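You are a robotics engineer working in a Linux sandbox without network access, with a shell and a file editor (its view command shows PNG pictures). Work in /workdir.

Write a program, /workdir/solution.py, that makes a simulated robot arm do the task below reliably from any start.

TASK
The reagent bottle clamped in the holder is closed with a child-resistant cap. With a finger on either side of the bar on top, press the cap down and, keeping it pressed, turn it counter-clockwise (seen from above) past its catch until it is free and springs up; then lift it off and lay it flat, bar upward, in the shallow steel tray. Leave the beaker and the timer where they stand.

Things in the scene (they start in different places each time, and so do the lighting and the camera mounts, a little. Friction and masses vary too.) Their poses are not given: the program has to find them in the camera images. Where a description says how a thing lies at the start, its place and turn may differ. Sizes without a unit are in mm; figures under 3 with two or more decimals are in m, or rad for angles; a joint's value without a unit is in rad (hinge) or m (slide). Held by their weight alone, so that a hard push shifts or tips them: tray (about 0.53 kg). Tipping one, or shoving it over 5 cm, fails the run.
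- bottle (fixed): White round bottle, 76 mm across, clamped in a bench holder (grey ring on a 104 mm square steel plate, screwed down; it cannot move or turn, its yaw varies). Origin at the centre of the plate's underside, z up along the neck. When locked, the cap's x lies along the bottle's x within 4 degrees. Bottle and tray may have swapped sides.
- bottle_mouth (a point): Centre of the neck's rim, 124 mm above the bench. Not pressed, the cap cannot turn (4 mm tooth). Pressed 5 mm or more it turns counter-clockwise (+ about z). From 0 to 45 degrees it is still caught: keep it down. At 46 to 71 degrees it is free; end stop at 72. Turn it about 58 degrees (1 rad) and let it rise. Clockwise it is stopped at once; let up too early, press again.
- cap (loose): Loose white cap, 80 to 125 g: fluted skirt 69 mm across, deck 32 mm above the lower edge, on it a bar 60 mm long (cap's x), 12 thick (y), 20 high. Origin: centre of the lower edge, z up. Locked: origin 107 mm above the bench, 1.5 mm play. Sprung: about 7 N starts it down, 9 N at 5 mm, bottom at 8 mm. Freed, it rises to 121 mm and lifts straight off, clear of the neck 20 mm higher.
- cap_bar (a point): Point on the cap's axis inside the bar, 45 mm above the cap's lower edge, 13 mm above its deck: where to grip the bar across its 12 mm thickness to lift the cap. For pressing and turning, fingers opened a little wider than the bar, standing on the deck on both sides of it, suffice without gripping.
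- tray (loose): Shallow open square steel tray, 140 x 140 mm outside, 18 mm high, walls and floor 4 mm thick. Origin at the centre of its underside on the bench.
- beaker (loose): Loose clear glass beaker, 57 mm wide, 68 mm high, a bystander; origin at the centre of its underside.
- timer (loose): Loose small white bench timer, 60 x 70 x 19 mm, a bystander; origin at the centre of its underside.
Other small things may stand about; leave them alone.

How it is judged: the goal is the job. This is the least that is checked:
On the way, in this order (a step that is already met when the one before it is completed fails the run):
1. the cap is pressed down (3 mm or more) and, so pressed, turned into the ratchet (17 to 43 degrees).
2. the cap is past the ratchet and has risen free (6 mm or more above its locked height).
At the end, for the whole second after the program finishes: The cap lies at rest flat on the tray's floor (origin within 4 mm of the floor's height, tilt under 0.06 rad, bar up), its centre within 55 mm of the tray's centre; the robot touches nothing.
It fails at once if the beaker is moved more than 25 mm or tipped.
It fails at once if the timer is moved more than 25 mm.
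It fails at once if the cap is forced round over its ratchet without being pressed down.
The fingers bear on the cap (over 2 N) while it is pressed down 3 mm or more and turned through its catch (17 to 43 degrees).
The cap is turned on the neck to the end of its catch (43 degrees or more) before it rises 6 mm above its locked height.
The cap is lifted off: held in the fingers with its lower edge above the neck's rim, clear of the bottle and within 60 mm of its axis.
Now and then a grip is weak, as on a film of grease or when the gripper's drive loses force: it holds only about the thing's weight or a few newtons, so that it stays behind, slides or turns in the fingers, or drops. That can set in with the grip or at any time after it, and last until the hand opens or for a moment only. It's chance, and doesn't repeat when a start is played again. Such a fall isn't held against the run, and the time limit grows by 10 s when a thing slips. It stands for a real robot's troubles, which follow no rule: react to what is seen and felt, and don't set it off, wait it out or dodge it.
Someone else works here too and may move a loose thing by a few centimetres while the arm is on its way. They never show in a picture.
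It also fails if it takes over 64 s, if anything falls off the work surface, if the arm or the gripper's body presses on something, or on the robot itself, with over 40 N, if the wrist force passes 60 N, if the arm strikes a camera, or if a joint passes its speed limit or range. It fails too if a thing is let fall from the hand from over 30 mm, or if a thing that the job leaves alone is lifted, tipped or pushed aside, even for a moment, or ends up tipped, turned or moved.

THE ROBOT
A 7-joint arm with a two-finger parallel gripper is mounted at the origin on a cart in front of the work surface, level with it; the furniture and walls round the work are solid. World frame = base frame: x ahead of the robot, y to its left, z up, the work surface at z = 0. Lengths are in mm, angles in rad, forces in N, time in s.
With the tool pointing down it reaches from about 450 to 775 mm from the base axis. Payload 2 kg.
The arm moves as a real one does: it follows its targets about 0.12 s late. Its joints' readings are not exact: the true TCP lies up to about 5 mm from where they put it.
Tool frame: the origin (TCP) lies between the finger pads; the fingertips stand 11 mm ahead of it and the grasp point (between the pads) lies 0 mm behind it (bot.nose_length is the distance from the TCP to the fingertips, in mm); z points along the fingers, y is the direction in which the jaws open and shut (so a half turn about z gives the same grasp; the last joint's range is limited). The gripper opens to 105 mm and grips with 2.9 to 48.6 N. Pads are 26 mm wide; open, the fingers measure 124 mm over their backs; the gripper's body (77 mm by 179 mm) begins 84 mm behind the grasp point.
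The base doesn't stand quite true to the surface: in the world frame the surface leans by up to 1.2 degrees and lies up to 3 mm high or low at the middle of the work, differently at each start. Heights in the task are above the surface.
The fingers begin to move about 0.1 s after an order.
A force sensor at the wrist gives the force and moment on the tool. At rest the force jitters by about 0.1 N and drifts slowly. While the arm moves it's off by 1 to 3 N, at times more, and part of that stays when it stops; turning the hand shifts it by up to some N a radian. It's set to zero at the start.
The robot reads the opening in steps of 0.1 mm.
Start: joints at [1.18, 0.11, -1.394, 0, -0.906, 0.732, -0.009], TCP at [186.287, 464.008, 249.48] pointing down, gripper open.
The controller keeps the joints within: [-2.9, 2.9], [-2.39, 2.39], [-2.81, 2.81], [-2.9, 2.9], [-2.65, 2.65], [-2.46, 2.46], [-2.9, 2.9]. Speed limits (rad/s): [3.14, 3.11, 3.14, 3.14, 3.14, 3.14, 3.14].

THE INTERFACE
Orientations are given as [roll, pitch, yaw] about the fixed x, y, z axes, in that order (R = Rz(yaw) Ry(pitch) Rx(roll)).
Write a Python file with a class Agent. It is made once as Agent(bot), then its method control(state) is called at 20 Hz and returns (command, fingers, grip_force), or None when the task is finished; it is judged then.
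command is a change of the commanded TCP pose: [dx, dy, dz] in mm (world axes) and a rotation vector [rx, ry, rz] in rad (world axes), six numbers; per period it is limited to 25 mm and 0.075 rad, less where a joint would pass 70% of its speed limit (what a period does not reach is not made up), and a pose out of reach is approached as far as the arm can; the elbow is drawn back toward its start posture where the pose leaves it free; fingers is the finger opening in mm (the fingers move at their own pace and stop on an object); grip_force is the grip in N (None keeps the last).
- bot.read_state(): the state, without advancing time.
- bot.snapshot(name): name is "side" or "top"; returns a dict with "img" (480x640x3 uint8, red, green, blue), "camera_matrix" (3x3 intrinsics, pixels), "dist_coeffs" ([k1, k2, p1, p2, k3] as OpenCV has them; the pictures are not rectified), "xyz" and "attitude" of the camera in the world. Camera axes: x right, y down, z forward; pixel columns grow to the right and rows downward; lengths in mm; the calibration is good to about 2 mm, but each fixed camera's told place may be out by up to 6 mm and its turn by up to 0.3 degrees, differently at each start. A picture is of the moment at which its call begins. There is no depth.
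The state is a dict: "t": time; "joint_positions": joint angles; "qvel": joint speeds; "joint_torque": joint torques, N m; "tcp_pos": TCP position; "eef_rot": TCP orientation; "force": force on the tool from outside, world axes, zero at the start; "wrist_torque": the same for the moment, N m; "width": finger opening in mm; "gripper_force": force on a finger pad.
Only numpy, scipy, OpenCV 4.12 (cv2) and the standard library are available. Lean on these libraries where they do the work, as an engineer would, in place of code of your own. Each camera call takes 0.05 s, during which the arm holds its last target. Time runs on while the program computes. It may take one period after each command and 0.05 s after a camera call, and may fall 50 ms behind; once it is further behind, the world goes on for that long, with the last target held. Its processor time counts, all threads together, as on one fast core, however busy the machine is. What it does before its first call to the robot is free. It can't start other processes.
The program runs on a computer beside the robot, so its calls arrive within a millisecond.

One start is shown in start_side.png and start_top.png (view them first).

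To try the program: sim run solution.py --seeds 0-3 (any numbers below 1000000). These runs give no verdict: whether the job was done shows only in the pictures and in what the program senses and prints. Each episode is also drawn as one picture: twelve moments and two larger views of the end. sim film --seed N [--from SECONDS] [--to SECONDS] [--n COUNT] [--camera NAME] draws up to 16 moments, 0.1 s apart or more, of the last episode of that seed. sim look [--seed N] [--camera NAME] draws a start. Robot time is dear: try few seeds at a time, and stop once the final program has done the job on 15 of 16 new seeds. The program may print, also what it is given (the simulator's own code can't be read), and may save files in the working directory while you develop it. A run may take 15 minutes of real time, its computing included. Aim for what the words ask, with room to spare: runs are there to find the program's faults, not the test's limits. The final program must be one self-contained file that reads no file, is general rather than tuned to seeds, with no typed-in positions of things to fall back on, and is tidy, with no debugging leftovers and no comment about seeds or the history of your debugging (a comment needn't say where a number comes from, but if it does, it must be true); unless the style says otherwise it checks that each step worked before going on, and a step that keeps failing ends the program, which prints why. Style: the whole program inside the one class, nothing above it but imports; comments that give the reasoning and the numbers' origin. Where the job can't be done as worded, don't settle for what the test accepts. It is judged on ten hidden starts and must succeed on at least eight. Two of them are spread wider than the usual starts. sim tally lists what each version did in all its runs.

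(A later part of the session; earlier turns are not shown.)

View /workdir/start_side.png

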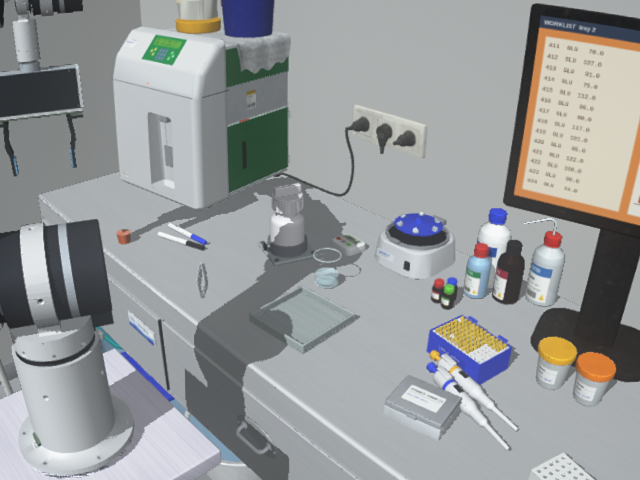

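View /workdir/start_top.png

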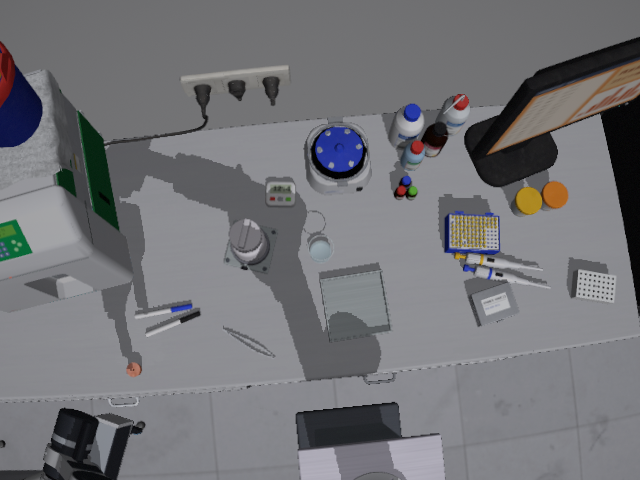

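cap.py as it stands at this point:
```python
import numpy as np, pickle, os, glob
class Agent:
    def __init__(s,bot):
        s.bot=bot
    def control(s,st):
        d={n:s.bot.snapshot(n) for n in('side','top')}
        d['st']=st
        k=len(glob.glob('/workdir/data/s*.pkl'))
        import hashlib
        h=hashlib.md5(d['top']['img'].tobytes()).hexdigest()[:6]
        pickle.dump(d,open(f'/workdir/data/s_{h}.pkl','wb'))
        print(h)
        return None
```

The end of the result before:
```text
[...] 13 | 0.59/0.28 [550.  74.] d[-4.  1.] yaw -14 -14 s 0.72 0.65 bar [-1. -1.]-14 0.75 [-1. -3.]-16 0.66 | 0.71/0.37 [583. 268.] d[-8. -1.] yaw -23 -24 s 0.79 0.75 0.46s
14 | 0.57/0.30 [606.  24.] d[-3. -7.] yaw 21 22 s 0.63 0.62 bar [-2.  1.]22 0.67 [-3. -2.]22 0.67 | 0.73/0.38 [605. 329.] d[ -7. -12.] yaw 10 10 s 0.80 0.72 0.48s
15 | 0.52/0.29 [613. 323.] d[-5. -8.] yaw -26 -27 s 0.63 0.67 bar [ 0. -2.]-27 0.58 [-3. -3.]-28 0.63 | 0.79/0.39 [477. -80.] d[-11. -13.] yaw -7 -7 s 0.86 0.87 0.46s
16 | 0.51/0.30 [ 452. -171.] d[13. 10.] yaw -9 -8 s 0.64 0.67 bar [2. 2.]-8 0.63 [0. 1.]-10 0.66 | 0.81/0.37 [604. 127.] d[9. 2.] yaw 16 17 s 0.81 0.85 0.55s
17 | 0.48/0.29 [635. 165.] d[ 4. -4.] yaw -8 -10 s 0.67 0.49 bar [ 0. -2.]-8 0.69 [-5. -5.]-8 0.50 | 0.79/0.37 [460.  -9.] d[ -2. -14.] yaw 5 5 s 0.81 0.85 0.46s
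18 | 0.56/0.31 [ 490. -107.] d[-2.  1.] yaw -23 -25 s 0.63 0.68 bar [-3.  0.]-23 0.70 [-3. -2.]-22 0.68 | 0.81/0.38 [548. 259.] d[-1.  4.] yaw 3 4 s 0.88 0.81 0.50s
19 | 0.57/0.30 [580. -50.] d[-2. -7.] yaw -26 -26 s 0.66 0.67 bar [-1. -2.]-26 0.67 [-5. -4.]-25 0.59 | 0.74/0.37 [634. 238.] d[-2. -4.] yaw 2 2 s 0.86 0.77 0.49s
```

```bash
cd /workdir; cat vis.py > e1.py; cat >> e1.py <<'E'

class Agent(Vis):
    def __init__(s,bot):
        s.bot=bot; s.models(); s.g=s.run(); s.w=105; s.f=5; s.log=False
    def control(s,st):
        s.s=st
        if s.log: print(s.log,f"{st['t']:.2f}",np.round(s.cmd,1),np.round(st['tcp_pos']-s.cmd,2),f"{np.degrees(s.yaw):.1f} {np.degrees((st['eef_rot'][2]-s.yaw+np.pi)%(2*np.pi)-np.pi):.1f}",'F',np.round(st['force'],1),'Mz',round(st['wrist_torque'][2],3),'w',round(st['width'],1),round(st['gripper_force'],1))
        return next(s.g,None)
    def step(s,d=(0,0,0),a=0):
        s.cmd=s.cmd+d; s.yaw+=a
        yield [*d,0,0,a],s.w,s.f
    def wait(s,n):
        for _ in range(n): yield from s.step()
    def move(s,p,yaw,T):
        d=np.array(p)-s.cmd;a=yaw-s.yaw;n=int(T*20)
        for k in np.diff(.5-.5*np.cos(np.linspace(0,np.pi,n+1))): yield from s.step(d*k,a*k)
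    def run(s):
        s.cmd=s.s['tcp_pos'].copy(); s.yaw=s.s['eef_rot'][2]
        vs=[s.bot.snapshot('top'),s.bot.snapshot('side')]
        xy,yaw,_=s._search(vs,s.holder,(330,-380),(840,450),0,np.radians(np.arange(-45,45,6)))
        r=[s._refine(v,s.holder,xy,0,yaw) for v in vs]; print(r)
        xy=.7*r[0][0]+.3*r[1][0]; yaw=(r[0][1]+r[1][1])/2
        s.w=20
        yield from s.move([430,250,250],-2.2,1.3)
        yield from s.move([*xy,190],yaw-np.pi/2,1.5)
        s.log='set'; yield from s.wait(10); f0=s.s['force'].copy()
        s.log='dn'
        while s.s['force'][2]-f0[2]<4 and s.cmd[2]>140: yield from s.step((0,0,-.75))
        z=s.s['tcp_pos'][2]
        s.log='pr'
        while s.s['force'][2]-f0[2]<14 and s.cmd[2]>z-15: yield from s.step((0,0,-.25))
        yield from s.wait(6)
        s.log=False
        yield from s.move([*xy,z+6],s.yaw,.5)
        s.w=105; s.log='op'; yield from s.wait(20); s.log=False
        yield from s.move([*xy,z-14],s.yaw,.8)
        yield from s.wait(6)
        s.log='cl'; s.w=61; yield from s.wait(30)
        s.log=False; s.w=105
        yield from s.wait(10)
        print(s.s['joint_positions'])
E
sim run e1.py --seeds 6
```

```text
seed 6: ran (12.85 s, 0.15 s of it while the program computed)
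  peaks (forces smoothed over 0.04 s; joint_speed as a share of its limit): {'wrist_N': 16.56, 'joint_speed': 0.26}
  printed:
    [(array([597., 212.]), np.float64(-0.13962634015954636), np.float32(0.62272686)), (array([611., 227.]), np.float64(-0.15707963267948966), np.float32(0.6237951))]
    set 3.10 [601.2 216.5 190. ] [-1.61  0.76  0.5 ] -98.5 -0.3 F [-0.3  0.5 -0.1] Mz 0.02 w 20.0 0.0
    set 3.15 [601.2 216.5 190. ] [-0.71  0.59  0.39] -98.5 -0.1 F [-0.5  0.5  0.1] Mz 0.024 w 20.0 0.0
    set 3.20 [601.2 216.5 190. ] [-0.35  0.48  0.51] -98.5 -0.0 F [-0.5  0.3  0.1] Mz 0.023 w 20.0 0.0
    set 3.25 [601.2 216.5 190. ] [-0.19  0.5   0.7 ] -98.5 -0.0 F [-0.6  0.3  0.1] Mz 0.01 w 20.0 0.0
    set 3.30 [601.2 216.5 190. ] [-0.2   0.51  0.7 ] -98.5 0.0 F [-0.6  0.2  0.1] Mz 0.015 w 20.0 0.0
    set 3.35 [601.2 216.5 190. ] [-0.2   0.54  0.75] -98.5 0.0 F [-0.6  0.2 -0. ] Mz 0.012 w 20.0 0.0
    set 3.40 [601.2 216.5 190. ] [-0.14  0.55  0.78] -98.5 0.0 F [-0.7  0.2  0.1] Mz 0.017 w 20.0 0.0
    set 3.45 [601.2 216.5 190. ] [-0.1   0.54  0.77] -98.5 0.0 F [-0.7  0.1 -0. ] Mz 0.014 w 20.0 0.0
    set 3.50 [601.2 216.5 190. ] [-0.07  0.55  0.85] -98.5 0.0 F [-0.6  0.1  0.1] Mz 0.009 w 20.0 0.0
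    set 3.55 [601.2 216.5 190. ] [-0.05  0.59  0.83] -98.5 0.0 F [-0.5  0.  -0. ] Mz 0.011 w 20.0 0.0
    dn 3.60 [601.2 216.5 189.2] [-0.02  0.6   1.6 ] -98.5 0.0 F [-0.5  0.1  0.1] Mz 0.014 w 20.0 0.0
    dn 3.65 [601.2 216.5 188.5] [0.05 0.58 2.38] -98.5 0.0 F [-0.5  0.1 -0.1] Mz 0.014 w 20.0 0.0
    dn 3.70 [601.2 216.5 187.8] [0.16 0.65 3.12] -98.5 0.0 F [-0.6  0.3 -0.1] Mz 0.007 w 20.0 0.0
    dn 3.75 [601.2 216.5 187. ] [0.34 0.69 3.84] -98.5 0.0 F [-0.6 -0.  -0.1] Mz 0.016 w 20.0 0.0
    dn 3.80 [601.2 216.5 186.2] [0.42 0.74 4.22] -98.5 0.0 F [-0.7  0.3  0. ] Mz 0.01 w 20.0 0.0
    dn 3.85 [601.2 216.5 185.5] [0.52 0.75 4.64] -98.5 0.0 F [-0.7  0.2 -0.2] Mz 0.018 w 20.0 0.0
    dn 3.90 [601.2 216.5 184.8] [1.08 0.82 5.04] -98.5 0.0 F [-0.6  0.2  0.2] Mz 0.011 w 20.0 0.0
    dn 3.95 [601.2 216.5 184. ] [1.51 0.66 4.97] -98.5 -0.0 F [-0.4  0.3 -0. ] Mz 0.011 w 20.0 0.0
    dn 4.00 [601.2 216.5 183.2] [1.31 0.45 4.54] -98.5 -0.0 F [-0.7  0.3  0.2] Mz 0.014 w 20.0 0.0
    dn 4.05 [601.2 216.5 182.5] [0.99 0.26 3.91] -98.5 -0.0 F [-0.7  0.2 -0.1] Mz 0.004 w 20.0 0.0
    dn 4.10 [601.2 216.5 181.8] [0.65 0.14 3.4 ] -98.5 -0.0 F [-0.7  0.  -0.1] Mz 0.013 w 20.0 0.0
    dn 4.15 [601.2 216.5 181. ] [0.53 0.08 3.07] -98.5 -0.0 F [-0.4  0.2 -0.2] Mz 0.018 w 20.0 0.0
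    dn 4.20 [601.2 216.5 180.2] [0.46 0.08 2.87] -98.5 -0.0 F [-0.4  0.3 -0. ] Mz 0.007 w 20.0 0.0
    dn 4.25 [601.2 216.5 179.5] [0.38 0.03 2.71] -98.5 -0.0 F [-0.4  0.3 -0. ] Mz 0.02 w 20.0 0.0
    dn 4.30 [601.2 216.5 178.8] [0.35 0.04 2.63] -98.5 -0.0 F [-0.7  0.4  0.2] Mz 0.015 w 20.0 0.0
    dn 4.35 [601.2 216.5 178. ] [0.32 0.   2.57] -98.5 -0.0 F [-0.7  0.5  0.1] Mz 0.018 w 20.0 0.0
    dn 4.40 [601.2 216.5 177.2] [0.3  0.04 2.55] -98.5 -0.0 F [-0.5  0.5  0. ] Mz 0.013 w 20.0 0.0
    dn 4.45 [601.2 216.5 176.5] [ 0.3  -0.03  2.45] -98.5 -0.0 F [-0.6  0.4 -0.1] Mz 0.014 w 20.0 0.0
    dn 4.50 [601.2 216.5 175.8] [ 0.27 -0.03  2.43] -98.5 -0.0 F [-0.6 -0.  -0. ] Mz 0.011 w 20.0 0.0
    dn 4.55 [601.2 216.5 175. ] [ 0.26 -0.01  2.4 ] -98.5 -0.0 F [-0.8  0.1  0.1] Mz 0.014 w 20.0 0.0
    dn 4.60 [601.2 216.5 174.2] [ 0.19 -0.    2.59] -98.5 -0.0 F [-1.4  0.1  6.3] Mz 0.01 w 20.0 3.0
    pr 4.65 [601.2 216.5 174. ] [0.23 0.03 2.63] -98.5 -0.0 F [-2.1  0.1  6.3] Mz 0.01 w 20.0 3.0
    pr 4.70 [601.2 216.5 173.8] [ 0.23 -0.02  2.52] -98.5 -0.0 F [-2.1  0.2  6.3] Mz 0.012 w 20.0 3.1
    pr 4.75 [601.2 216.5 173.5] [ 0.2  -0.02  2.44] -98.5 -0.0 F [-1.9  0.1  6.4] Mz 0.017 w 20.0 3.2
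    pr 4.80 [601.2 216.5 173.2] [ 0.21 -0.02  2.48] -98.5 -0.0 F [-1.9  0.1  6.6] Mz 0.013 w 20.0 3.2
    pr 4.85 [601.2 216.5 173. ] [ 0.19 -0.01  2.58] -98.5 -0.0 F [-2.1  0.3  6.6] Mz 0.007 w 20.0 3.3
    pr 4.90 [601.2 216.5 172.8] [0.24 0.02 2.7 ] -98.5 -0.0 F [-2.4  0.3  6.6] Mz 0.017 w 20.0 3.3
    pr 4.95 [601.2 216.5 172.5] [0.21 0.01 2.72] -98.5 -0.0 F [-2.3  0.3  6.7] Mz 0.003 w 20.0 3.3
    pr 5.00 [601.2 216.5 172.2] [ 0.21 -0.04  2.77] -98.5 -0.0 F [-2.2  0.3  6.8] Mz 0.017 w 20.0 3.4
    pr 5.05 [601.2 216.5 172. ] [0.24 0.01 2.89] -98.5 -0.0 F [-2.3  0.4  6.9] Mz 0.017 w 20.0 3.4
    pr 5.10 [601.2 216.5 171.8] [ 0.2  -0.02  2.93] -98.5 -0.0 F [-2.1  0.3  6.9] Mz 0.01 w 20.0 3.4
    pr 5.15 [601.2 216.5 171.5] [ 0.23 -0.01  3.04] -98.5 -0.0 F [-2.5  0.4  6.9] Mz 0.019 w 20.0 3.5
    pr 5.20 [601.2 216.5 171.2] [0.19 0.01 2.88] -98.5 -0.0 F [-2.5  0.3  7.2] Mz 0.014 w 20.0 3.6
    pr 5.25 [601.2 216.5 171. ] [0.2  0.02 2.74] -98.5 -0.0 F [-2.5  0.2  7.2] Mz 0.016 w 20.0 3.6
    pr 5.30 [601.2 216.5 170.8] [ 0.19 -0.01  2.65] -98.5 -0.0 F [-2.3  0.5  7.4] Mz 0.005 w 20.0 3.7
    pr 5.35 [601.2 216.5 170.5] [ 0.22 -0.01  2.72] -98.5 -0.0 F [-2.3  0.5  7.5] Mz 0.005 w 20.0 3.7
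    pr 5.40 [601.2 216.5 170.2] [0.21 0.02 2.72] -98.5 -0.0 F [-2.6  0.4  7.7] Mz 0.004 w 20.0 3.8
    pr 5.45 [601.2 216.5 170. ] [ 0.23 -0.01  2.76] -98.5 -0.0 F [-2.4  0.5  7.8] Mz 0.004 w 20.0 3.8
    pr 5.50 [601.2 216.5 169.8] [ 0.23 -0.    2.81] -98.5 -0.0 F [-2.7  0.5  8. ] Mz 0.004 w 20.0 3.9
    pr 5.55 [601.2 216.5 169.5] [ 0.24 -0.01  2.83] -98.5 -0.0 F [-2.7  0.5  8.2] Mz 0.014 w 20.0 3.9
    pr 5.60 [601.2 216.5 169.2] [0.22 0.03 2.84] -98.5 -0.0 F [-2.7  0.5  8. ] Mz 0.003 w 20.0 4.0
    pr 5.65 [601.2 216.5 169. ] [0.18 0.02 2.82] -98.5 -0.0 F [-2.5  0.7  8.2] Mz -0.004 w 20.0 4.0
    pr 5.70 [601.2 216.5 168.8] [0.17 0.   2.87] -98.5 -0.0 F [-2.6  0.8  8.2] Mz -0.002 w 20.0 4.0
    pr 5.75 [601.2 216.5 168.5] [ 0.16 -0.02  2.89] -98.5 -0.0 F [-2.8  0.6  8.4] Mz -0.001 w 20.0 4.1
    pr 5.80 [601.2 216.5 168.2] [0.19 0.01 2.92] -98.5 -0.0 F [-3.   0.4  8.4] Mz 0.004 w 20.0 4.1
    pr 5.85 [601.2 216.5 168. ] [ 0.2  -0.01  2.91] -98.5 -0.0 F [-2.9  0.4  8.6] Mz 0.0 w 20.0 4.2
    pr 5.90 [601.2 216.5 167.8] [0.17 0.01 2.98] -98.5 -0.0 F [-2.7  0.7  8.5] Mz -0.0 w 20.0 4.2
    pr 5.95 [601.2 216.5 167.5] [ 0.19 -0.02  2.94] -98.5 -0.0 F [-2.5  0.9  8.6] Mz -0.006 w 20.0 4.3
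    pr 6.00 [601.2 216.5 167.2] [0.2  0.05 2.99] -98.5 -0.0 F [-2.5  0.8  8.7] Mz -0.004 w 20.0 4.3
    pr 6.05 [601.2 216.5 167. ] [ 0.2  -0.02  3.02] -98.5 -0.0 F [-3.   0.7  9. ] Mz 0.002 w 20.0 4.4
    pr 6.10 [601.2 216.5 166.8] [ 0.21 -0.01  3.1 ] -98.5 -0.0 F [-2.8  0.8  9. ] Mz -0.011 w 20.0 4.4
    pr 6.15 [601.2 216.5 166.5] [ 0.19 -0.01  3.05] -98.5 -0.0 F [-3.1  0.9  9.1] Mz -0.006 w 20.0 4.5
    pr 6.20 [601.2 216.5 166.2] [0.15 0.03 3.05] -98.5 -0.0 F [-3.   0.9  9.2] Mz -0.005 w 20.0 4.5
    pr 6.25 [601.2 216.5 166. ] [0.16 0.02 3.07] -98.5 -0.0 F [-2.8  0.9  9.4] Mz -0.015 w 20.0 4.6
    pr 6.30 [601.2 216.5 165.8] [0.15 0.01 3.11] -98.5 -0.0 F [-2.8  1.   9.3] Mz -0.007 w 20.0 4.6
    pr 6.35 [601.2 216.5 165.5] [0.19 0.05 3.12] -98.5 -0.0 F [-3.1  0.9  9.4] Mz -0.007 w 20.0 4.6
    pr 6.40 [601.2 216.5 165.2] [0.16 0.01 3.15] -98.5 -0.0 F [-3.1  1.   9.5] Mz -0.005 w 20.0 4.7
    pr 6.45 [601.2 216.5 165. ] [0.2  0.03 3.17] -98.5 -0.0 F [-3.   0.6  9.6] Mz 0.004 w 20.0 4.7
    pr 6.50 [601.2 216.5 164.8] [0.21 0.04 3.16] -98.5 -0.0 F [-3.3  0.7 10.8] Mz -0.005 w 20.0 5.5
    pr 6.55 [601.2 216.5 164.5] [0.21 0.02 3.4 ] -98.5 -0.0 F [-3.4  0.5 12.3] Mz -0.004 w 20.0 6.1
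    pr 6.60 [601.2 216.5 164.2] [0.21 0.06 3.66] -98.5 -0.0 F [-3.6  0.7 13.1] Mz -0.006 w 20.0 6.5
    pr 6.65 [601.2 216.5 164. ] [0.23 0.03 3.92] -98.5 -0.0 F [-3.8  0.5 14.2] Mz -0.002 w 20.0 7.1
    pr 6.70 [601.2 216.5 164. ] [ 0.23 -0.    3.83] -98.5 -0.0 F [-4.   0.6 15.3] Mz -0.005 w 20.0 7.7
    pr 6.75 [601.2 216.5 164. ] [0.23 0.04 3.83] -98.5 -0.0 F [-4.   0.7 15.9] Mz 0.002 w 20.0 8.0
    pr 6.80 [601.2 216.5 164. ] [0.19 0.05 3.79] -98.5 -0.0 F [-4.2  0.5 16. ] Mz -0.005 w 20.0 8.0
    pr 6.85 [601.2 216.5 164. ] [0.2  0.02 3.79] -98.5 -0.0 F [-4.2  0.6 16.2] Mz -0.003 w 20.0 8.0
    pr 6.90 [601.2 216.5 164. ] [0.2  0.02 3.78] -98.5 -0.0 F [-4.3  0.6 16.3] Mz -0.002 w 20.0 8.1
    pr 6.95 [601.2 216.5 164. ] [0.21 0.04 3.79] -98.5 -0.0 F [-4.3  0.5 16.2] Mz -0.006 w 20.0 8.1
    op 7.50 [601.2 216.5 182.8] [ 0.68  0.14 -7.15] -98.5 -0.0 F [-2.4 -0.8  6.3] Mz 0.026 w 20.0 3.2
    op 7.55 [601.2 216.5 182.8] [ 0.69  0.09 -6.62] -98.5 -0.0 F [-2.2 -0.8  6.1] Mz 0.024 w 20.0 3.1
    op 7.60 [601.2 216.5 182.8] [ 1.09  0.26 -6.26] -98.5 -0.0 F [ 1.9 -0.7  4.2] Mz 0.04 w 23.8 2.0
    op 7.65 [601.2 216.5 182.8] [ 1.21  0.3  -6.14] -98.5 -0.0 F [ 2.  -0.4  3.5] Mz 0.038 w 30.8 1.8
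    op 7.70 [601.2 216.5 182.8] [ 1.41  0.37 -5.93] -98.5 -0.0 F [ 2.  -0.1  3.1] Mz 0.031 w 38.9 1.5
    op 7.75 [601.2 216.5 182.8] [ 1.1   0.25 -5.52] -98.5 -0.0 F [-0.1  0.5  0. ] Mz 0.005 w 47.4 0.0
    op 7.80 [601.2 216.5 182.8] [-0.25 -0.16 -5.05] -98.5 -0.0 F [-1.1  0.1 -0.1] Mz 0.014 w 56.0 0.0
    op 7.85 [601.2 216.5 182.8] [-0.46 -0.26 -4.27] -98.5 -0.0 F [-0.8  0.3  0. ] Mz 0.008 w 64.6 0.0
    op 7.90 [601.2 216.5 182.8] [-0.24 -0.19 -3.18] -98.5 -0.0 F [-0.7  0.1  0.2] Mz 0.016 w 73.4 0.0
    op 7.95 [601.2 216.5 182.8] [-0.03 -0.08 -2.2 ] -98.5 -0.0 F [-0.7  0.   0.2] Mz 0.011 w 82.0 0.0
    op 8.00 [601.2 216.5 182.8] [ 0.16 -0.03 -1.35] -98.5 -0.0 F [-0.5  0.  -0. ] Mz 0.011 w 90.8 0.0
    op 8.05 [601.2 216.5 182.8] [ 0.23 -0.03 -0.79] -98.5 -0.0 F [-0.6  0.1  0. ] Mz 0.012 w 99.0 0.0
    op 8.10 [601.2 216.5 182.8] [ 0.27  0.02 -0.36] -98.5 -0.0 F [-0.8  0.   0.1] Mz 0.014 w 102.9 0.0
    op 8.15 [601.2 216.5 182.8] [ 0.28 -0.01 -0.1 ] -98.5 -0.0 F [-0.8  0.2  0.2] Mz 0.012 w 104.2 0.0
    op 8.20 [601.2 216.5 182.8] [ 0.3  -0.01  0.06] -98.5 -0.0 F [-0.7 -0.1 -0.1] Mz 0.016 w 104.8 0.0
    op 8.25 [601.2 216.5 182.8] [ 0.26 -0.02  0.2 ] -98.5 -0.0 F [-0.6  0.2 -0.2] Mz 0.003 w 104.9 0.0
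    op 8.30 [601.2 216.5 182.8] [ 0.25 -0.05  0.29] -98.5 -0.0 F [-0.8  0.1 -0.1] Mz 0.019 w 105.0 0.0
    op 8.35 [601.2 216.5 182.8] [ 0.25 -0.    0.35] -98.5 -0.0 F [-0.7  0.1  0. ] Mz 0.019 w 105.0 0.0
    op 8.40 [601.2 216.5 182.8] [0.23 0.01 0.4 ] -98.5 -0.0 F [-0.6  0.2  0.1] Mz 0.016 w 105.0 0.0
    op 8.45 [601.2 216.5 182.8] [ 0.25 -0.01  0.43] -98.5 -0.0 F [-0.6  0.2  0. ] Mz 0.022 w 105.0 0.0
    cl 9.60 [601.2 216.5 162.8] [ 0.26 -0.02  0.86] -98.5 -0.0 F [-0.4 -0.1  0. ] Mz 0.012 w 105.0 0.0
    cl 9.65 [601.2 216.5 162.8] [ 0.25 -0.    0.83] -98.5 -0.0 F [-0.6  0.1  0. ] Mz 0.017 w 105.0 0.0
    cl 9.70 [601.2 216.5 162.8] [0.29 0.01 0.82] -98.5 -0.0 F [-0.4 -0.1 -0. ] Mz 0.006 w 101.2 0.0
    cl 9.75 [601.2 216.5 162.8] [ 0.28 -0.01  0.76] -98.5 -0.0 F [-0.7 -0.2 -0. ] Mz 0.011 w 94.2 0.0
    cl 9.80 [601.2 216.5 162.8] [ 0.29 -0.04  0.74] -98.5 -0.0 F [-0.4 -0.1  0.1] Mz 0.006 w 86.1 0.0
    cl 9.85 [601.2 216.5 162.8] [ 0.29 -0.    0.76] -98.5 -0.0 F [-0.6  0.   0. ] Mz 0.028 w 77.6 0.0
    cl 9.90 [601.2 216.5 162.8] [0.28 0.02 0.68] -98.5 -0.0 F [-0.6  0.1  0.1] Mz 0.013 w 69.0 0.0
    cl 9.95 [601.2 216.5 162.8] [ 0.13 -0.01  0.62] -98.5 -0.0 F [-2.7  0.6  1.6] Mz -0.013 w 63.9 1.3
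    cl 10.00 [601.2 216.5 162.8] [ 0.05 -0.    0.6 ] -98.5 -0.0 F [-3.2  0.5  2.4] Mz -0.003 w 62.0 1.3
    cl 10.05 [601.2 216.5 162.8] [ 0.03 -0.04  0.54] -98.5 -0.0 F [-3.4  0.4  2.7] Mz -0.001 w 61.4 1.5
    cl 10.10 [601.2 216.5 162.8] [ 0.01 -0.01  0.6 ] -98.5 -0.0 F [-3.9  0.4  2.8] Mz 0.006 w 61.1 1.7
    cl 10.15 [601.2 216.5 162.8] [ 0.04 -0.02  0.61] -98.5 -0.0 F [-3.9  0.3  2.8] Mz 0.011 w 61.1 1.7
    cl 10.20 [601.2 216.5 162.8] [ 0.02 -0.03  0.61] -98.5 -0.0 F [-4.1  0.3  2.9] Mz 0.011 w 61.0 1.7
    cl 10.25 [601.2 216.5 162.8] [ 0.02 -0.04  0.58] -98.5 -0.0 F [-4.2  0.3  2.9] Mz 0.004 w 61.0 1.8
    cl 10.30 [601.2 216.5 162.8] [ 0.02 -0.06  0.6 ] -98.5 -0.0 F [-4.1  0.2  3. ] Mz -0.002 w 61.0 1.8
    cl 10.35 [601.2 216.5 162.8] [ 0.03 -0.07  0.58] -98.5 -0.0 F [-4.2  0.4  2.8] Mz 0.01 w 61.0 1.8
    cl 10.40 [601.2 216.5 162.8] [ 0.03 -0.06  0.57] -98.5 -0.0 F [-4.2  0.3  3.1] Mz 0.009 w 61.0 1.8
    cl 10.45 [601.2 216.5 162.8] [ 0.02 -0.04  0.6 ] -98.5 -0.0 F [-4.2  0.4  2.9] Mz 0.008 w 61.0 1.8
    cl 10.50 [601.2 216.5 162.8] [ 0.03 -0.07  0.62] -98.5 -0.0 F [-4.1  0.3  3. ] Mz 0.017 w 61.0 1.8
    cl 10.55 [601.2 216.5 162.8] [-0.02 -0.01  0.58] -98.5 -0.0 F [-4.1  0.3  3. ] Mz 0.01 w 61.0 1.8
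    cl 10.60 [601.2 216.5 162.8] [ 0.01 -0.05  0.57] -98.5 -0.0 F [-4.1  0.3  3. ] Mz 0.006 w 61.0 1.8
    cl 10.65 [601.2 216.5 162.8] [ 0.02 -0.02  0.61] -98.5 -0.0 F [-4.   0.3  2.8] Mz 0.005 w 61.0 1.8
    cl 10.70 [601.2 216.5 162.8] [ 0.03 -0.04  0.57] -98.5 -0.0 F [-4.1  0.4  3. ] Mz 0.011 w 61.0 1.8
    cl 10.75 [601.2 216.5 162.8] [ 0.03 -0.03  0.59] -98.5 -0.0 F [-4.2  0.2  2.9] Mz 0.01 w 61.0 1.8
    cl 10.80 [601.2 216.5 162.8] [ 0.02 -0.04  0.58] -98.5 -0.0 F [-4.3  0.3  3. ] Mz 0.003 w 61.0 1.8
    cl 10.85 [601.2 216.5 162.8] [ 0.01 -0.05  0.59] -98.5 -0.0 F [-4.2  0.3  3. ] Mz 0.009 w 61.0 1.8
    cl 10.90 [601.2 216.5 162.8] [ 0.03 -0.06  0.58] -98.5 -0.0 F [-4.1  0.2  3. ] Mz 0.013 w 61.0 1.8
    cl 10.95 [601.2 216.5 162.8] [ 0.03 -0.03  0.59] -98.5 -0.0 F [-4.2  0.4  2.9] Mz 0.02 w 61.0 1.8
    cl 11.00 [601.2 216.5 162.8] [ 0.04 -0.03  0.6 ] -98.5 -0.0 F [-4.1  0.2  3.1] Mz 0.012 w 61.0 1.8
    cl 11.05 [601.2 216.5 162.8] [ 0.06 -0.02  0.6 ] -98.5 -0.0 F [-4.2  0.3  3.1] Mz 0.002 w 61.0 1.8
    [ 3.38826100e-01  5.13273114e-01 -1.11051410e+00  5.97887720e-05
     -7.43376329e-01  7.72322663e-01 -1.08353419e+00]
seed 6 drawn, picture: /workdir/pics/film_25_6.png
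1 run
```

```bash
cd /workdir; cat > solution.py <<'E'
import cv2
import numpy as np
from scipy.spatial.transform import Rotation


class Agent:
    """Opens the child-resistant cap and lays it in the tray.

    The scene is grey on grey, so things are found by matching their known edges in both cameras.
    Cameras and arm together may be out by more than a centimetre, so the cap's height and axis
    are then felt with the fingers. The job is one generator that yields a command per period.
    Units: mm, rad, N, s.
    """

    DT = 0.05

    # From the task's description.
    LOCKED_Z, FREED_Z = 107.0, 121.0    # the cap's lower edge above the bench
    DECK, BAR_TOP = 32.0, 52.0          # above the cap's lower edge
    BAR_LENGTH, BAR_THICK = 60.0, 12.0
    TRAY_FLOOR, TRAY_RIM = 4.0, 18.0
    TURN = np.radians(58)               # middle of the free window, 46 to 71 degrees
    PAD = 26.0

    BENCH = np.array([[320.0, -400.0], [850.0, 460.0]])  # searched: the arm's reach, and a margin
    SEEN = 0.4          # match score: the real things score 0.5 to 0.9, clutter about 0.3
    TOUCH = 4.0         # above the sensor's error in motion (3 N), below the spring's preload (7 N)
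    PRESS = 12.5        # the spring gives about 10 N at the bottom, so this much means bottomed
    GRIP = 40.0
    GAP = 2.5           # play between fingers and bar while turning, for what centring leaves over
    TIP_CLEAR = 2.0     # fingertips above the deck when the pads are on the grip point
    CARRY_Z = 155.0     # the cap's lower edge in transit: it clears the neck at 141

    def __init__(self, bot):
        cv2.setNumThreads(1)
        self.bot = bot
        self._build_models()
        self.state = None
        self.fingers, self.force = 105.0, 10.0
        self.job = self._job()

    def control(self, state):
        self.state = state
        try:
            return next(self.job, None)
        except RuntimeError as why:
            print(f"Stopped at {state['t']:.1f} s: {why}")
            return None

    def _say(self, text):
        print(f"{self.state['t']:5.1f} s  {text}")

    # ------------------------------------------------------------------ the job

    def _job(self):
        self.cmd, self.yaw = self.pos, self.state["eef_rot"][2]
        # Out of both cameras' way and short of the bench's tall things: the start, swung in a little.
        self.park = Rotation.from_euler("z", -0.35).apply(self.cmd)
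        self._survey()
        self.fingers = 20.0
        yield from self._move(self.park, speed=500, settle=False)
        yield from self._feel_cap()
        yield from self._unlock()
        yield from self._lift_off()
        for _ in range(4):
            if self._holding():
                yield from self._lay_in_tray()
            xy, yaw, base = yield from self._look_for_cap()
            if base == self.TRAY_FLOOR and self._inside_tray(xy):
                self._say("the cap lies in the tray")
                return
            yield from self._pick_up(xy, yaw, base)
        raise RuntimeError("the cap keeps ending up outside the tray")

    def _feel_cap(self):
        """Replace the cameras' estimate of the cap's height and axis by touch."""
        nose = self.bot.nose_length
        top = self.LOCKED_Z + self.BAR_TOP + nose
        # With the pads crosswise to the bar they meet its top even when 19 mm off.
        crosswise = self._hand_yaw(self.bar_yaw + np.pi / 2, self.axis)
        yield from self._move([*self.axis, top + 50], crosswise, speed=400, settle=False)
        yield from self._move([*self.axis, top + 18])
        touched = yield from self._descend(top - 16, self.TOUCH)
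        if touched is None:
            raise RuntimeError("felt no bar where the cameras show the cap")
        self.bench_z = touched - top
        above, beside = touched + 7, touched - 13

        for yaw, size, opening in ((crosswise, self.BAR_LENGTH, 100.0),
                                   (self._hand_yaw(self.bar_yaw, self.axis), self.BAR_THICK, 50.0)):
            yield from self._move([*self.cmd[:2], above], tol=3)
            self.fingers = opening
            yield from self._move([*self.axis, above], yaw, tol=3)
            if (yield from self._descend(beside, self.TOUCH, speed=30)) is not None:
                raise RuntimeError("a finger stands on the bar instead of beside it")
            self.axis = yield from self._centre(size)
        # What each camera got wrong about the bottle it gets wrong about its neighbours too.
        self.bias = self.axis - self.axis_seen
        self._say(f"cap felt at {self.axis.round(1)}, {self.bias.round(1)} from where it was seen; "
                  f"bench at {self.bench_z:.1f}")

    def _centre(self, size):
        """Close slowly round the bar until one finger touches it, and return the bar's middle.

        The arm stands still meanwhile, so one newton is ten times the sensor's jitter.
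        """
        yield from self._settle(1.0)
        rest = yield from self._tare()
        jaw = np.array([np.sin(self.yaw), -np.cos(self.yaw)])
        opening, shift = self.fingers, 0.0
        while self.state["width"] > size + 1.5:
            push = (self.state["force"] - rest)[:2] @ jaw
            if abs(push) > 1.0:
                shift = np.sign(push) * (self.state["width"] - size) / 2
                break
            if self.fingers < size - 20:
                raise RuntimeError("the fingers do not close")
            self.fingers = max(self.fingers - 1.5, size + 0.5)
            yield from self._step()
        self.fingers = min(opening, self.state["width"] + 16)
        return self.pos[:2] + shift * jaw

    def _unlock(self):
        """Press the cap to the bottom, turn it, and feel that it follows the fingers up."""
        deck = self._tcp_z(self.LOCKED_Z + self.DECK)
        locked = self._hand_yaw(self.bar_yaw, self.axis)
        # The turn counts from the bottle's x, and the bar trails the hand by the play between them.
        trail = self.GAP / self.PAD
        goal = locked + self._wrap(self.bottle_yaw - self.bar_yaw) + self.TURN + trail
        for _ in range(3):
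            yield from self._move([*self.axis, deck + 5])
            self.fingers, self.force = self.BAR_THICK + self.GAP, self.GRIP
            yield from self._wait(0.3)
            rest = yield from self._tare()
            twist = self.state["wrist_torque"][2]
            bottom = yield from self._descend(deck - 14, self.PRESS, speed=9, rest=rest)
            if bottom is None or bottom > deck - 5.5:
                self._say("the cap did not go down to its stop")
                continue
            yield from self._wait(0.15)
            while self.yaw < goal - 1e-6:
                if abs(self.state["wrist_torque"][2] - twist) > 0.8:
                    self._say("the cap resists turning")
                    break
                # Follow the cap down if the pressure fades, give way if it builds up.
                load = self.state["force"][2] - rest[2]
                dz = -0.1 if load < 10 and self.pos[2] > bottom - 1 else 0.1 if load > 22 else 0.0
                yield from self._step([0, 0, dz], min(0.7 * self.DT, goal - self.yaw))
            yield from self._wait(0.25)
            # Stop leaning on the bar, or friction would hold the cap down.
            yield from self._move(self.cmd, self.yaw - trail, settle=False)
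            # A few millimetres above its locked height only a freed cap still pushes on the fingers.
            yield from self._move([*self.axis, deck + 4], speed=25, tol=1.5)
            low, height = (yield from self._tare())[2], self.pos[2] - deck
            self.fingers = self.BAR_THICK + 10
            yield from self._move([*self.axis, self._tcp_z(self.FREED_Z + self.DECK + self.TIP_CLEAR)], speed=30)
            push = low - (yield from self._tare())[2]
            self._say(f"pressed {deck - bottom:.1f} mm and turned; "
                      f"{height:.1f} mm above its locked height the cap pushes with {push:.1f} N")
            if push > 1.2:
                return
        raise RuntimeError("the cap does not come free")

    def _lift_off(self):
        """Grip the freed cap and draw it straight off the neck."""
        for _ in range(3):
            yield from self._grip()
            rest = yield from self._tare()
            up = [*self.cmd[:2], self._tcp_z(self.CARRY_Z + self.DECK + self.TIP_CLEAR)]
            caught = lambda: self.state["force"][2] - rest[2] < -15
            if (yield from self._move(up, speed=60, tol=4, stop=caught)):
                self.fingers = 40.0
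                yield from self._wait(0.5)
                raise RuntimeError("the cap is still caught on the neck")
            self._say(f"lifted: opening {self.state['width']:.1f}, grip {self.state['gripper_force']:.1f} N")
            return

    def _grip(self):
        self.fingers, self.force = 0.0, self.GRIP
        yield from self._wait(0.3 + (self.state["width"] - self.BAR_THICK) / 120)

    def _holding(self):
        return self.fingers == 0 and abs(self.state["width"] - self.BAR_THICK) < 4

    def _lay_in_tray(self):
        """Carry the cap over, set it down by feel and let go. Returns early if the cap is lost."""
        held = self.DECK + self.TIP_CLEAR
        lost = lambda: not self._holding()
        self._track_tray()
        # The tray may be moved meanwhile: look again above it, and again just over its rim.
        for height in (self.CARRY_Z, self.TRAY_RIM + 20):
            for _ in range(3):
                target = self.tray_xy
                if (yield from self._move([*target, self._tcp_z(height + held)], tol=4, stop=lost)):
                    self._say("lost the cap on the way")
                    return
                self._track_tray()
                if np.linalg.norm(self.tray_xy - target) < 8:
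                    break
        floor = self._tcp_z(self.TRAY_FLOOR + held)
        touched = yield from self._descend(floor - 14, self.TOUCH)
        if touched is None and self._holding():
            raise RuntimeError("felt no tray floor under the cap")
        self._say(f"set down {self.pos[2] - floor:.1f} mm from the expected height")
        # Take back the arm's lag, so that the fingers do not come down on the cap as they open.
        yield from self._move(self.pos, settle=False)
        self.fingers = 40.0
        yield from self._wait(0.6)

    def _look_for_cap(self):
        """Take the arm out of the pictures and find the cap: (xy, yaw, height it stands on)."""
        self.fingers = 40.0
        near = self.pos[:2]
        yield from self._move([*self.cmd[:2], self.park[2]], speed=300, settle=False)
        yield from self._move(self.park, speed=500, tol=10)
        self._track_tray()
        views = self._views()
        found = []
        yaws = np.radians(np.arange(-90, 90, 10))
        for base, centre, reach in ((self.TRAY_FLOOR, near, 200), (self.FREED_Z, self.axis_seen, 12)):
            xy, yaw, score = self._search(views, self.CAP, centre - reach, centre + reach, base, yaws)
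            fits = [self._refine(v, self.CAP, xy, base, yaw, swing=8) for v in views]
            self._say(f"cap? {base} {score:.2f} {fits}")
            found.append((np.mean([f[2] for f in fits]), fits[0][0] + self.bias, np.mean([f[1] for f in fits]), base))
        score, xy, yaw, base = max(found, key=lambda f: f[0])
        if score < self.SEEN:
            raise RuntimeError("cannot see the cap lying bar up anywhere")
        self._say(f"cap seen at {xy.round()}, {(xy - self.tray_xy).round()} from the tray's centre")
        return xy, yaw, base

    def _inside_tray(self, xy):
        # The cap meets the wall 31.5 mm from the centre; the rest is left for the camera's error.
        c, s = np.cos(self.tray_yaw), np.sin(self.tray_yaw)
        return np.abs((xy - self.tray_xy) @ [[c, -s], [s, c]]).max() < 27

    def _pick_up(self, xy, yaw, base):
        raise RuntimeError("todo")

    # ------------------------------------------------------------------ motion

    @property
    def pos(self):
        return np.array(self.state["tcp_pos"], float)

    def _tcp_z(self, height):
        """The TCP's z with the fingertips at this height above the bench."""
        return self.bench_z + height + self.bot.nose_length

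    @staticmethod
    def _wrap(angle):
        """To within a quarter turn of zero: bar and hand are the same after half a turn."""
        return (angle + np.pi / 2) % np.pi - np.pi / 2

    def _hand_yaw(self, direction, xy):
        """The yaw that lays the pads along `direction` with the last joint nearest mid-range."""
        neutral = np.arctan2(xy[1], xy[0]) - np.pi
        return neutral + self._wrap(direction - neutral)

    def _step(self, shift=(0, 0, 0), turn=0.0):
        self.cmd, self.yaw = self.cmd + shift, self.yaw + turn
        yield [*shift, 0.0, 0.0, turn], self.fingers, self.force

    def _wait(self, seconds):
        for _ in range(round(seconds / self.DT)):
            yield from self._step()

    def _tare(self):
        """The mean force over a short standstill."""
        readings = []
        for _ in range(3):
            yield from self._step()
            readings.append(self.state["force"])
        return np.mean(readings, axis=0)

    def _move(self, target, yaw=None, speed=250.0, settle=True, tol=1.0, stop=None):
        """A straight move with a smooth start and end. Returns True if `stop` cut it short."""
        shift, turn = np.asarray(target) - self.cmd, 0.0 if yaw is None else yaw - self.yaw
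        length = np.linalg.norm(shift)
        # A half cosine peaks at pi/2 times its mean speed; the root keeps acceleration to 1.2 m/s2.
        seconds = max(np.pi / 2 * length / speed, np.pi / 2 * abs(turn) / 1.4, np.sqrt(length / 240), 0.2)
        phase = np.linspace(0, np.pi, int(np.ceil(seconds / self.DT)) + 1)
        for part in np.diff(-np.cos(phase) / 2):
            yield from self._step(shift * part, turn * part)
            if stop and stop():
                return True
        if settle:
            yield from self._settle(tol)
        return bool(stop and stop())

    def _settle(self, tol):
        """Wait for the arm: when it reverses, its joints stick for up to a second."""
        for _ in range(30):
            if np.linalg.norm(self.pos - self.cmd) < tol and np.abs(self.state["qvel"]).max() < 0.03 * tol:
                return
            yield from self._step()
        if np.linalg.norm(self.pos - self.cmd) > max(tol, 6):
            raise RuntimeError(f"the arm does not get to {self.cmd.round()}: it is at {self.pos.round()}")

    def _descend(self, lowest, limit, speed=15.0, rest=None):
        """Go down until the upward force has grown by `limit`. Returns the TCP's z then, or None."""
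        if rest is None:
            rest = yield from self._tare()
        for _ in range(int((self.cmd[2] - lowest) / (speed * self.DT)) + 8):
            if self.state["force"][2] - rest[2] > limit:
                return self.pos[2]
            yield from self._step([0, 0, -np.clip(self.cmd[2] - lowest, 0, speed * self.DT)])
        return None

    # ------------------------------------------------------------------ vision

    def _views(self):
        return [self.bot.snapshot("top"), self.bot.snapshot("side")]

    def _survey(self):
        """Find the bottle, its bar and the tray anywhere on the bench."""
        views = self._views()
        fits = {}
        for name, model in (("bottle", self.HOLDER), ("tray", self.TRAY)):
            xy, yaw, score = self._search(views, model, *self.BENCH, 0, np.radians(np.arange(-45, 45, 5)))
            if score < self.SEEN:
                raise RuntimeError(f"cannot see the {name} (best match {score:.2f})")
            fits[name] = [self._refine(v, model, xy, 0, yaw) for v in views]

        (top, top_yaw, _), (side, side_yaw, _) = fits["bottle"]
        # The side camera's slant turns errors of height into errors of place, so it counts less.
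        self.axis_seen, self.axis = top, 0.7 * top + 0.3 * side
        # The square plate gives the yaw up to a quarter turn; the bar tells which.
        options = []
        for yaw in (top_yaw + side_yaw) / 2 + np.array([0, np.pi / 2]):
            bars = [self._refine(v, self.CAP, xy, self.LOCKED_Z, yaw, reach=6, swing=5)
                    for v, xy in zip(views, (top, side))]
            options.append((bars[0][2] + bars[1][2], yaw, (bars[0][1] + bars[1][1]) / 2))
        _, self.bottle_yaw, self.bar_yaw = max(options)

        (top, self.tray_yaw, _), (side, _, _) = fits["tray"]
        self.tray_seen, self.tray_side_offset = top, top - side
        self._say(f"bottle at {self.axis.round()}, yaw {np.degrees(self.bottle_yaw):.0f}, "
                  f"bar {np.degrees(self.bar_yaw):.0f} deg; tray at {top.round()}")

    @property
    def tray_xy(self):
        return self.tray_seen + self.bias

    def _track_tray(self):
        """Find the tray near its last place, in whichever camera the arm hides it less from."""
        yaws = self.tray_yaw + np.radians(np.arange(-45, 45, 5))
        fits = []
        for view, offset in zip(self._views(), (0, self.tray_side_offset)):
            last = self.tray_seen - offset
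            xy, yaw, _ = self._search([view], self.TRAY, last - 90, last + 90, 0, yaws, slack=1)
            xy, yaw, score = self._refine(view, self.TRAY, xy, 0, yaw, reach=6, swing=3)
            fits.append((xy + offset, yaw, score))
        self._say(f"tray {[(f[0], round(float(f[2]),2)) for f in fits]}")
        xy, yaw, score = max(fits, key=lambda f: f[2])
        if score > self.SEEN:
            self.tray_seen, self.tray_yaw = xy, yaw

    def _build_models(self):
        """A model is (edge points, hiding cylinders as radius, bottom, top).

        An edge point is x, y, z, the direction of its normal, and whether it borders an upright
        face and so shows only where that face looks toward the camera.
        """
        def circle(r, z, n, faced=False, at=(0, 0)):
            a = np.arange(n) * 2 * np.pi / n
            return np.c_[at[0] + r * np.cos(a), at[1] + r * np.sin(a), np.full(n, z), a, np.full(n, faced)]

        def box(half_x, half_y, z, spacing, faced=False, inward=False):
            rows = []
            for k, (out, half) in enumerate([(half_x, half_y), (half_y, half_x)] * 2):
                a, n = k * np.pi / 2, round(2 * half / spacing)
                for s in ((np.arange(n) + 0.5) * 2 / n - 1) * half:
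                    rows.append([out * np.cos(a) - s * np.sin(a), out * np.sin(a) + s * np.cos(a),
                                 z, a + np.pi * inward, faced])
            return np.array(rows)

        # Measured in the pictures: plate 6 thick, screws at +-43, ring 88 across and up to 30.
        screws = [circle(4, 6, 4, at=(x, y)) for x in (-43, 43) for y in (-43, 43)]
        deck = self.LOCKED_Z + self.DECK
        self.HOLDER = (np.vstack([box(52, 52, 6, 8), *screws, circle(44, 6, 32, True), circle(44, 30, 32, True),
                                  circle(38, 30, 24, True), circle(34, deck, 32)]),
                       [(44, 6, 30), (38, 30, 88), (34, self.LOCKED_Z, deck)])
        self.CAP = (np.vstack([box(30, 6, self.BAR_TOP, 4), box(30, 6, self.DECK, 4, True),
                               circle(34, self.DECK, 40), circle(34.5, 0, 32, True)]), [])
        self.TRAY = (np.vstack([box(68, 68, self.TRAY_RIM, 7), box(70, 70, 0, 7, True),
                                box(66, 66, self.TRAY_FLOOR, 7, True, True)]), [])

    def _search(self, views, model, lo, hi, z, yaws, slack=5):
        """The best (xy, yaw, score) on a 3 mm grid; the views may disagree within `slack` cells."""
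        step = 3.0
        total = np.mean([[cv2.dilate(layer, np.ones((slack, slack)))
                          for layer in self._match(view, model, lo, hi, z, yaws, step, 2.5)]
                         for view in views], axis=0)
        k, i, j = np.unravel_index(total.argmax(), total.shape)
        return lo + step * np.array([i, j]), yaws[k], total.max()

    def _refine(self, view, model, xy, z, yaw, reach=18, swing=6):
        """The best (xy, yaw, score) in one view, to 1 mm and 1 degree."""
        yaws = yaw + np.radians(np.arange(-swing, swing + 1))
        score = self._match(view, model, xy - reach, xy + reach, z, yaws, 1.0, 1.5)
        k, i, j = np.unravel_index(score.argmax(), score.shape)
        return xy - reach + [i, j], yaws[k], score.max()

    def _match(self, view, model, lo, hi, z, yaws, step, blur):
        """Score [yaw, x, y]: how well the picture's edges run along the model's visible ones."""
        points, cylinders = model
        heights = points[:, 2]
        pad = int(np.hypot(points[:, 0], points[:, 1]).max() / step) + 2
        nx, ny = np.round((hi - lo) / step).astype(int) + 1
        xs, ys = lo[0] + step * np.arange(-pad, nx + pad), lo[1] + step * np.arange(-pad, ny + pad)
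        edges = {h: self._edges(view, xs, ys, z + h, blur) for h in set(heights)}
        ray = np.asarray(view["xyz"]) - [*(lo + hi) / 2, z + heights.mean()]
        ray = ray[:2] / ray[2]  # the line of sight's run per millimetre of rise
        score = np.zeros((len(yaws), nx, ny), np.float32)
        for layer, yaw in zip(score, yaws):
            c, s = np.cos(yaw), np.sin(yaw)
            xy, normal = points[:, :2] @ [[c, s], [-s, c]], points[:, 3] + yaw
            shown = (points[:, 4] == 0) | (np.cos(normal) * ray[0] + np.sin(normal) * ray[1] > 0)
            for radius, bottom, top in cylinders:
                rise = np.clip(-(xy @ ray) / (ray @ ray), np.maximum(bottom - heights, 0), top - heights)
                shown &= (heights >= top) | (np.hypot(*(xy + rise[:, None] * ray).T) > radius - 0.5)
            cells = np.round(xy[shown] / step).astype(int) + pad
            for (i, j), h, a in zip(cells, heights[shown], normal[shown]):
                cos2, sin2 = edges[h][:, i:i + nx, j:j + ny]
                layer += cv2.addWeighted(cos2, np.cos(2 * a), sin2, np.sin(2 * a), 0)
            layer /= shown.sum()
        return score

    @staticmethod
    def _edges(view, xs, ys, z, blur):
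        """Edge directions on the level plane at height z, as cosine and sine of twice the angle.

        Doubling the angle ignores which side is the brighter; the logarithm and the division
        make a faint edge, or one in shadow, count nearly as much as a strong one.
        """
        grid = np.stack(np.broadcast_arrays(xs[:, None], ys[None, :], z), -1) - view["xyz"]
        cam = grid @ Rotation.from_euler("xyz", view["attitude"]).as_matrix()
        flat = cam[..., :2] / cam[..., 2:]
        # Radial distortion, written out because cv2.projectPoints is slow on a whole grid.
        r2 = np.minimum((flat ** 2).sum(-1, keepdims=True), 1.0)
        k1, k2, _, _, k3 = view["dist_coeffs"]
        matrix = np.asarray(view["camera_matrix"])
        pixels = flat * (1 + r2 * (k1 + r2 * (k2 + r2 * k3))) * matrix.diagonal()[:2] + matrix[:2, 2]
        plane = cv2.remap(view["img"], pixels.astype(np.float32), None, cv2.INTER_LINEAR,
                          borderMode=cv2.BORDER_REPLICATE)
        plane = np.log(plane.astype(np.float32) + 10)
        step = xs[1] - xs[0]
        gx = cv2.Sobel(plane, -1, 0, 1, scale=1 / (8 * step))
        gy = cv2.Sobel(plane, -1, 1, 0, scale=1 / (8 * step))
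        xx, yy, xy = (cv2.GaussianBlur(product.mean(-1), (0, 0), blur / step)
                      for product in (gx * gx, gy * gy, gx * gy))
        faint = 0.012  # a change of brightness of 1.2 % per mm counts half
        return np.stack([xx - yy, 2 * xy]) / (xx + yy + faint ** 2)
E
cat > mkdbg.py <<'E'
import sys
src=open('solution.py').read().replace('class Agent:','class Base:')
src+='''

import pickle,sys
class Agent(Base):
    def __init__(s,bot):
        super().__init__(bot); s.rows=[]; s.pics=[]
    def _views(s):
        v=super()._views(); s.pics.append((s.state['t'],v)); return v
    def control(s,st):
        r=super().control(st)
        g=s.job; names=[]
        while g is not None and getattr(g,'gi_frame',None): names.append(g.gi_code.co_name); g=g.gi_yieldfrom
        s.rows.append((st['t'],'/'.join(names[1:3]),s.cmd.copy(),s.yaw,s.fingers,st))
        if r is None:
            k='%d_%d'%tuple(s.axis_seen)
            pickle.dump((s.rows,s.pics,{a:b for a,b in s.__dict__.items() if a not in('bot','job','rows','pics')}),open('/workdir/data/run_'+k+'.pkl','wb')); print('log',k)
        return r
'''
if len(sys.argv)>1: src+=open(sys.argv[1]).read()
open('dbg.py','w').write(src)
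E
cat > show.py <<'E'
import sys,pickle,numpy as np
rows=pickle.load(open(f'data/run_{sys.argv[1]}.pkl','rb'))[0]
a,b,k=map(float,sys.argv[2:5])
for t,n,c,y,f,st in [r for r in rows if a<=r[0]<=b][::int(k)]:
    print(f"{t:.2f} {n:24s}",np.round(st['tcp_pos'],1),np.round(st['tcp_pos']-c,1),f"{np.degrees(y):.1f}",'F',np.round(st['force'],1),'M',np.round(st['wrist_torque'],2),f"w {f:.1f} {st['width']:.1f} {st['gripper_force']:.1f}")
E
python3 mkdbg.py; sim run dbg.py --seeds 6
```

```text
seed 6: ran (33.59 s, 0.59 s of it while the program computed)
  peaks (forces smoothed over 0.04 s; joint_speed as a share of its limit): {'wrist_N': 18.49, 'joint_speed': 0.43}
  printed:
      0.0 s  bottle at [601. 216.], yaw -8, bar -8 deg; tray at [475.  10.]
     12.9 s  cap felt at [599.2 213.4], [2.2 1.4] from where it was seen; bench at 6.9
     22.1 s  pressed 9.1 mm and turned; -1.3 mm above its locked height the cap pushes with 6.4 N
     23.5 s  lifted: opening 11.8, grip 40.0 N
     23.5 s  tray [(array([475.,  10.]), 0.79), (array([475.,  10.]), 0.85)]
     25.2 s  tray [(array([422.,  17.]), 0.48), (array([475.,  10.]), 0.81)]
     26.1 s  tray [(array([442.,  22.]), 0.43), (array([475.,   9.]), 0.62)]
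     28.8 s  set down 0.9 mm from the expected height
     32.0 s  tray [(array([475.,  10.]), 0.79), (array([475.,  10.]), 0.78)]
     32.0 s  cap? 4.0 0.58 [(array([479.59716664,   6.28924987]), np.float64(0.8726646259971648), np.float32(0.55589277)), (array([485.59716664,  21.28924987]), np.float64(0.9250245035569946), np.float32(0.69491315))]
     32.0 s  cap? 121.0 0.28 [(array([584., 205.]), np.float64(-1.48352986419518), np.float32(0.46894333)), (array([585., 195.]), np.float64(-1.2566370614359172), np.float32(0.113595106))]
     32.0 s  cap seen at [482.   8.], [ 5. -4.] from the tray's centre
     32.0 s  the cap lies in the tray
    log 597_212
seed 6 drawn, picture: /workdir/pics/film_26_6.png
1 run
```

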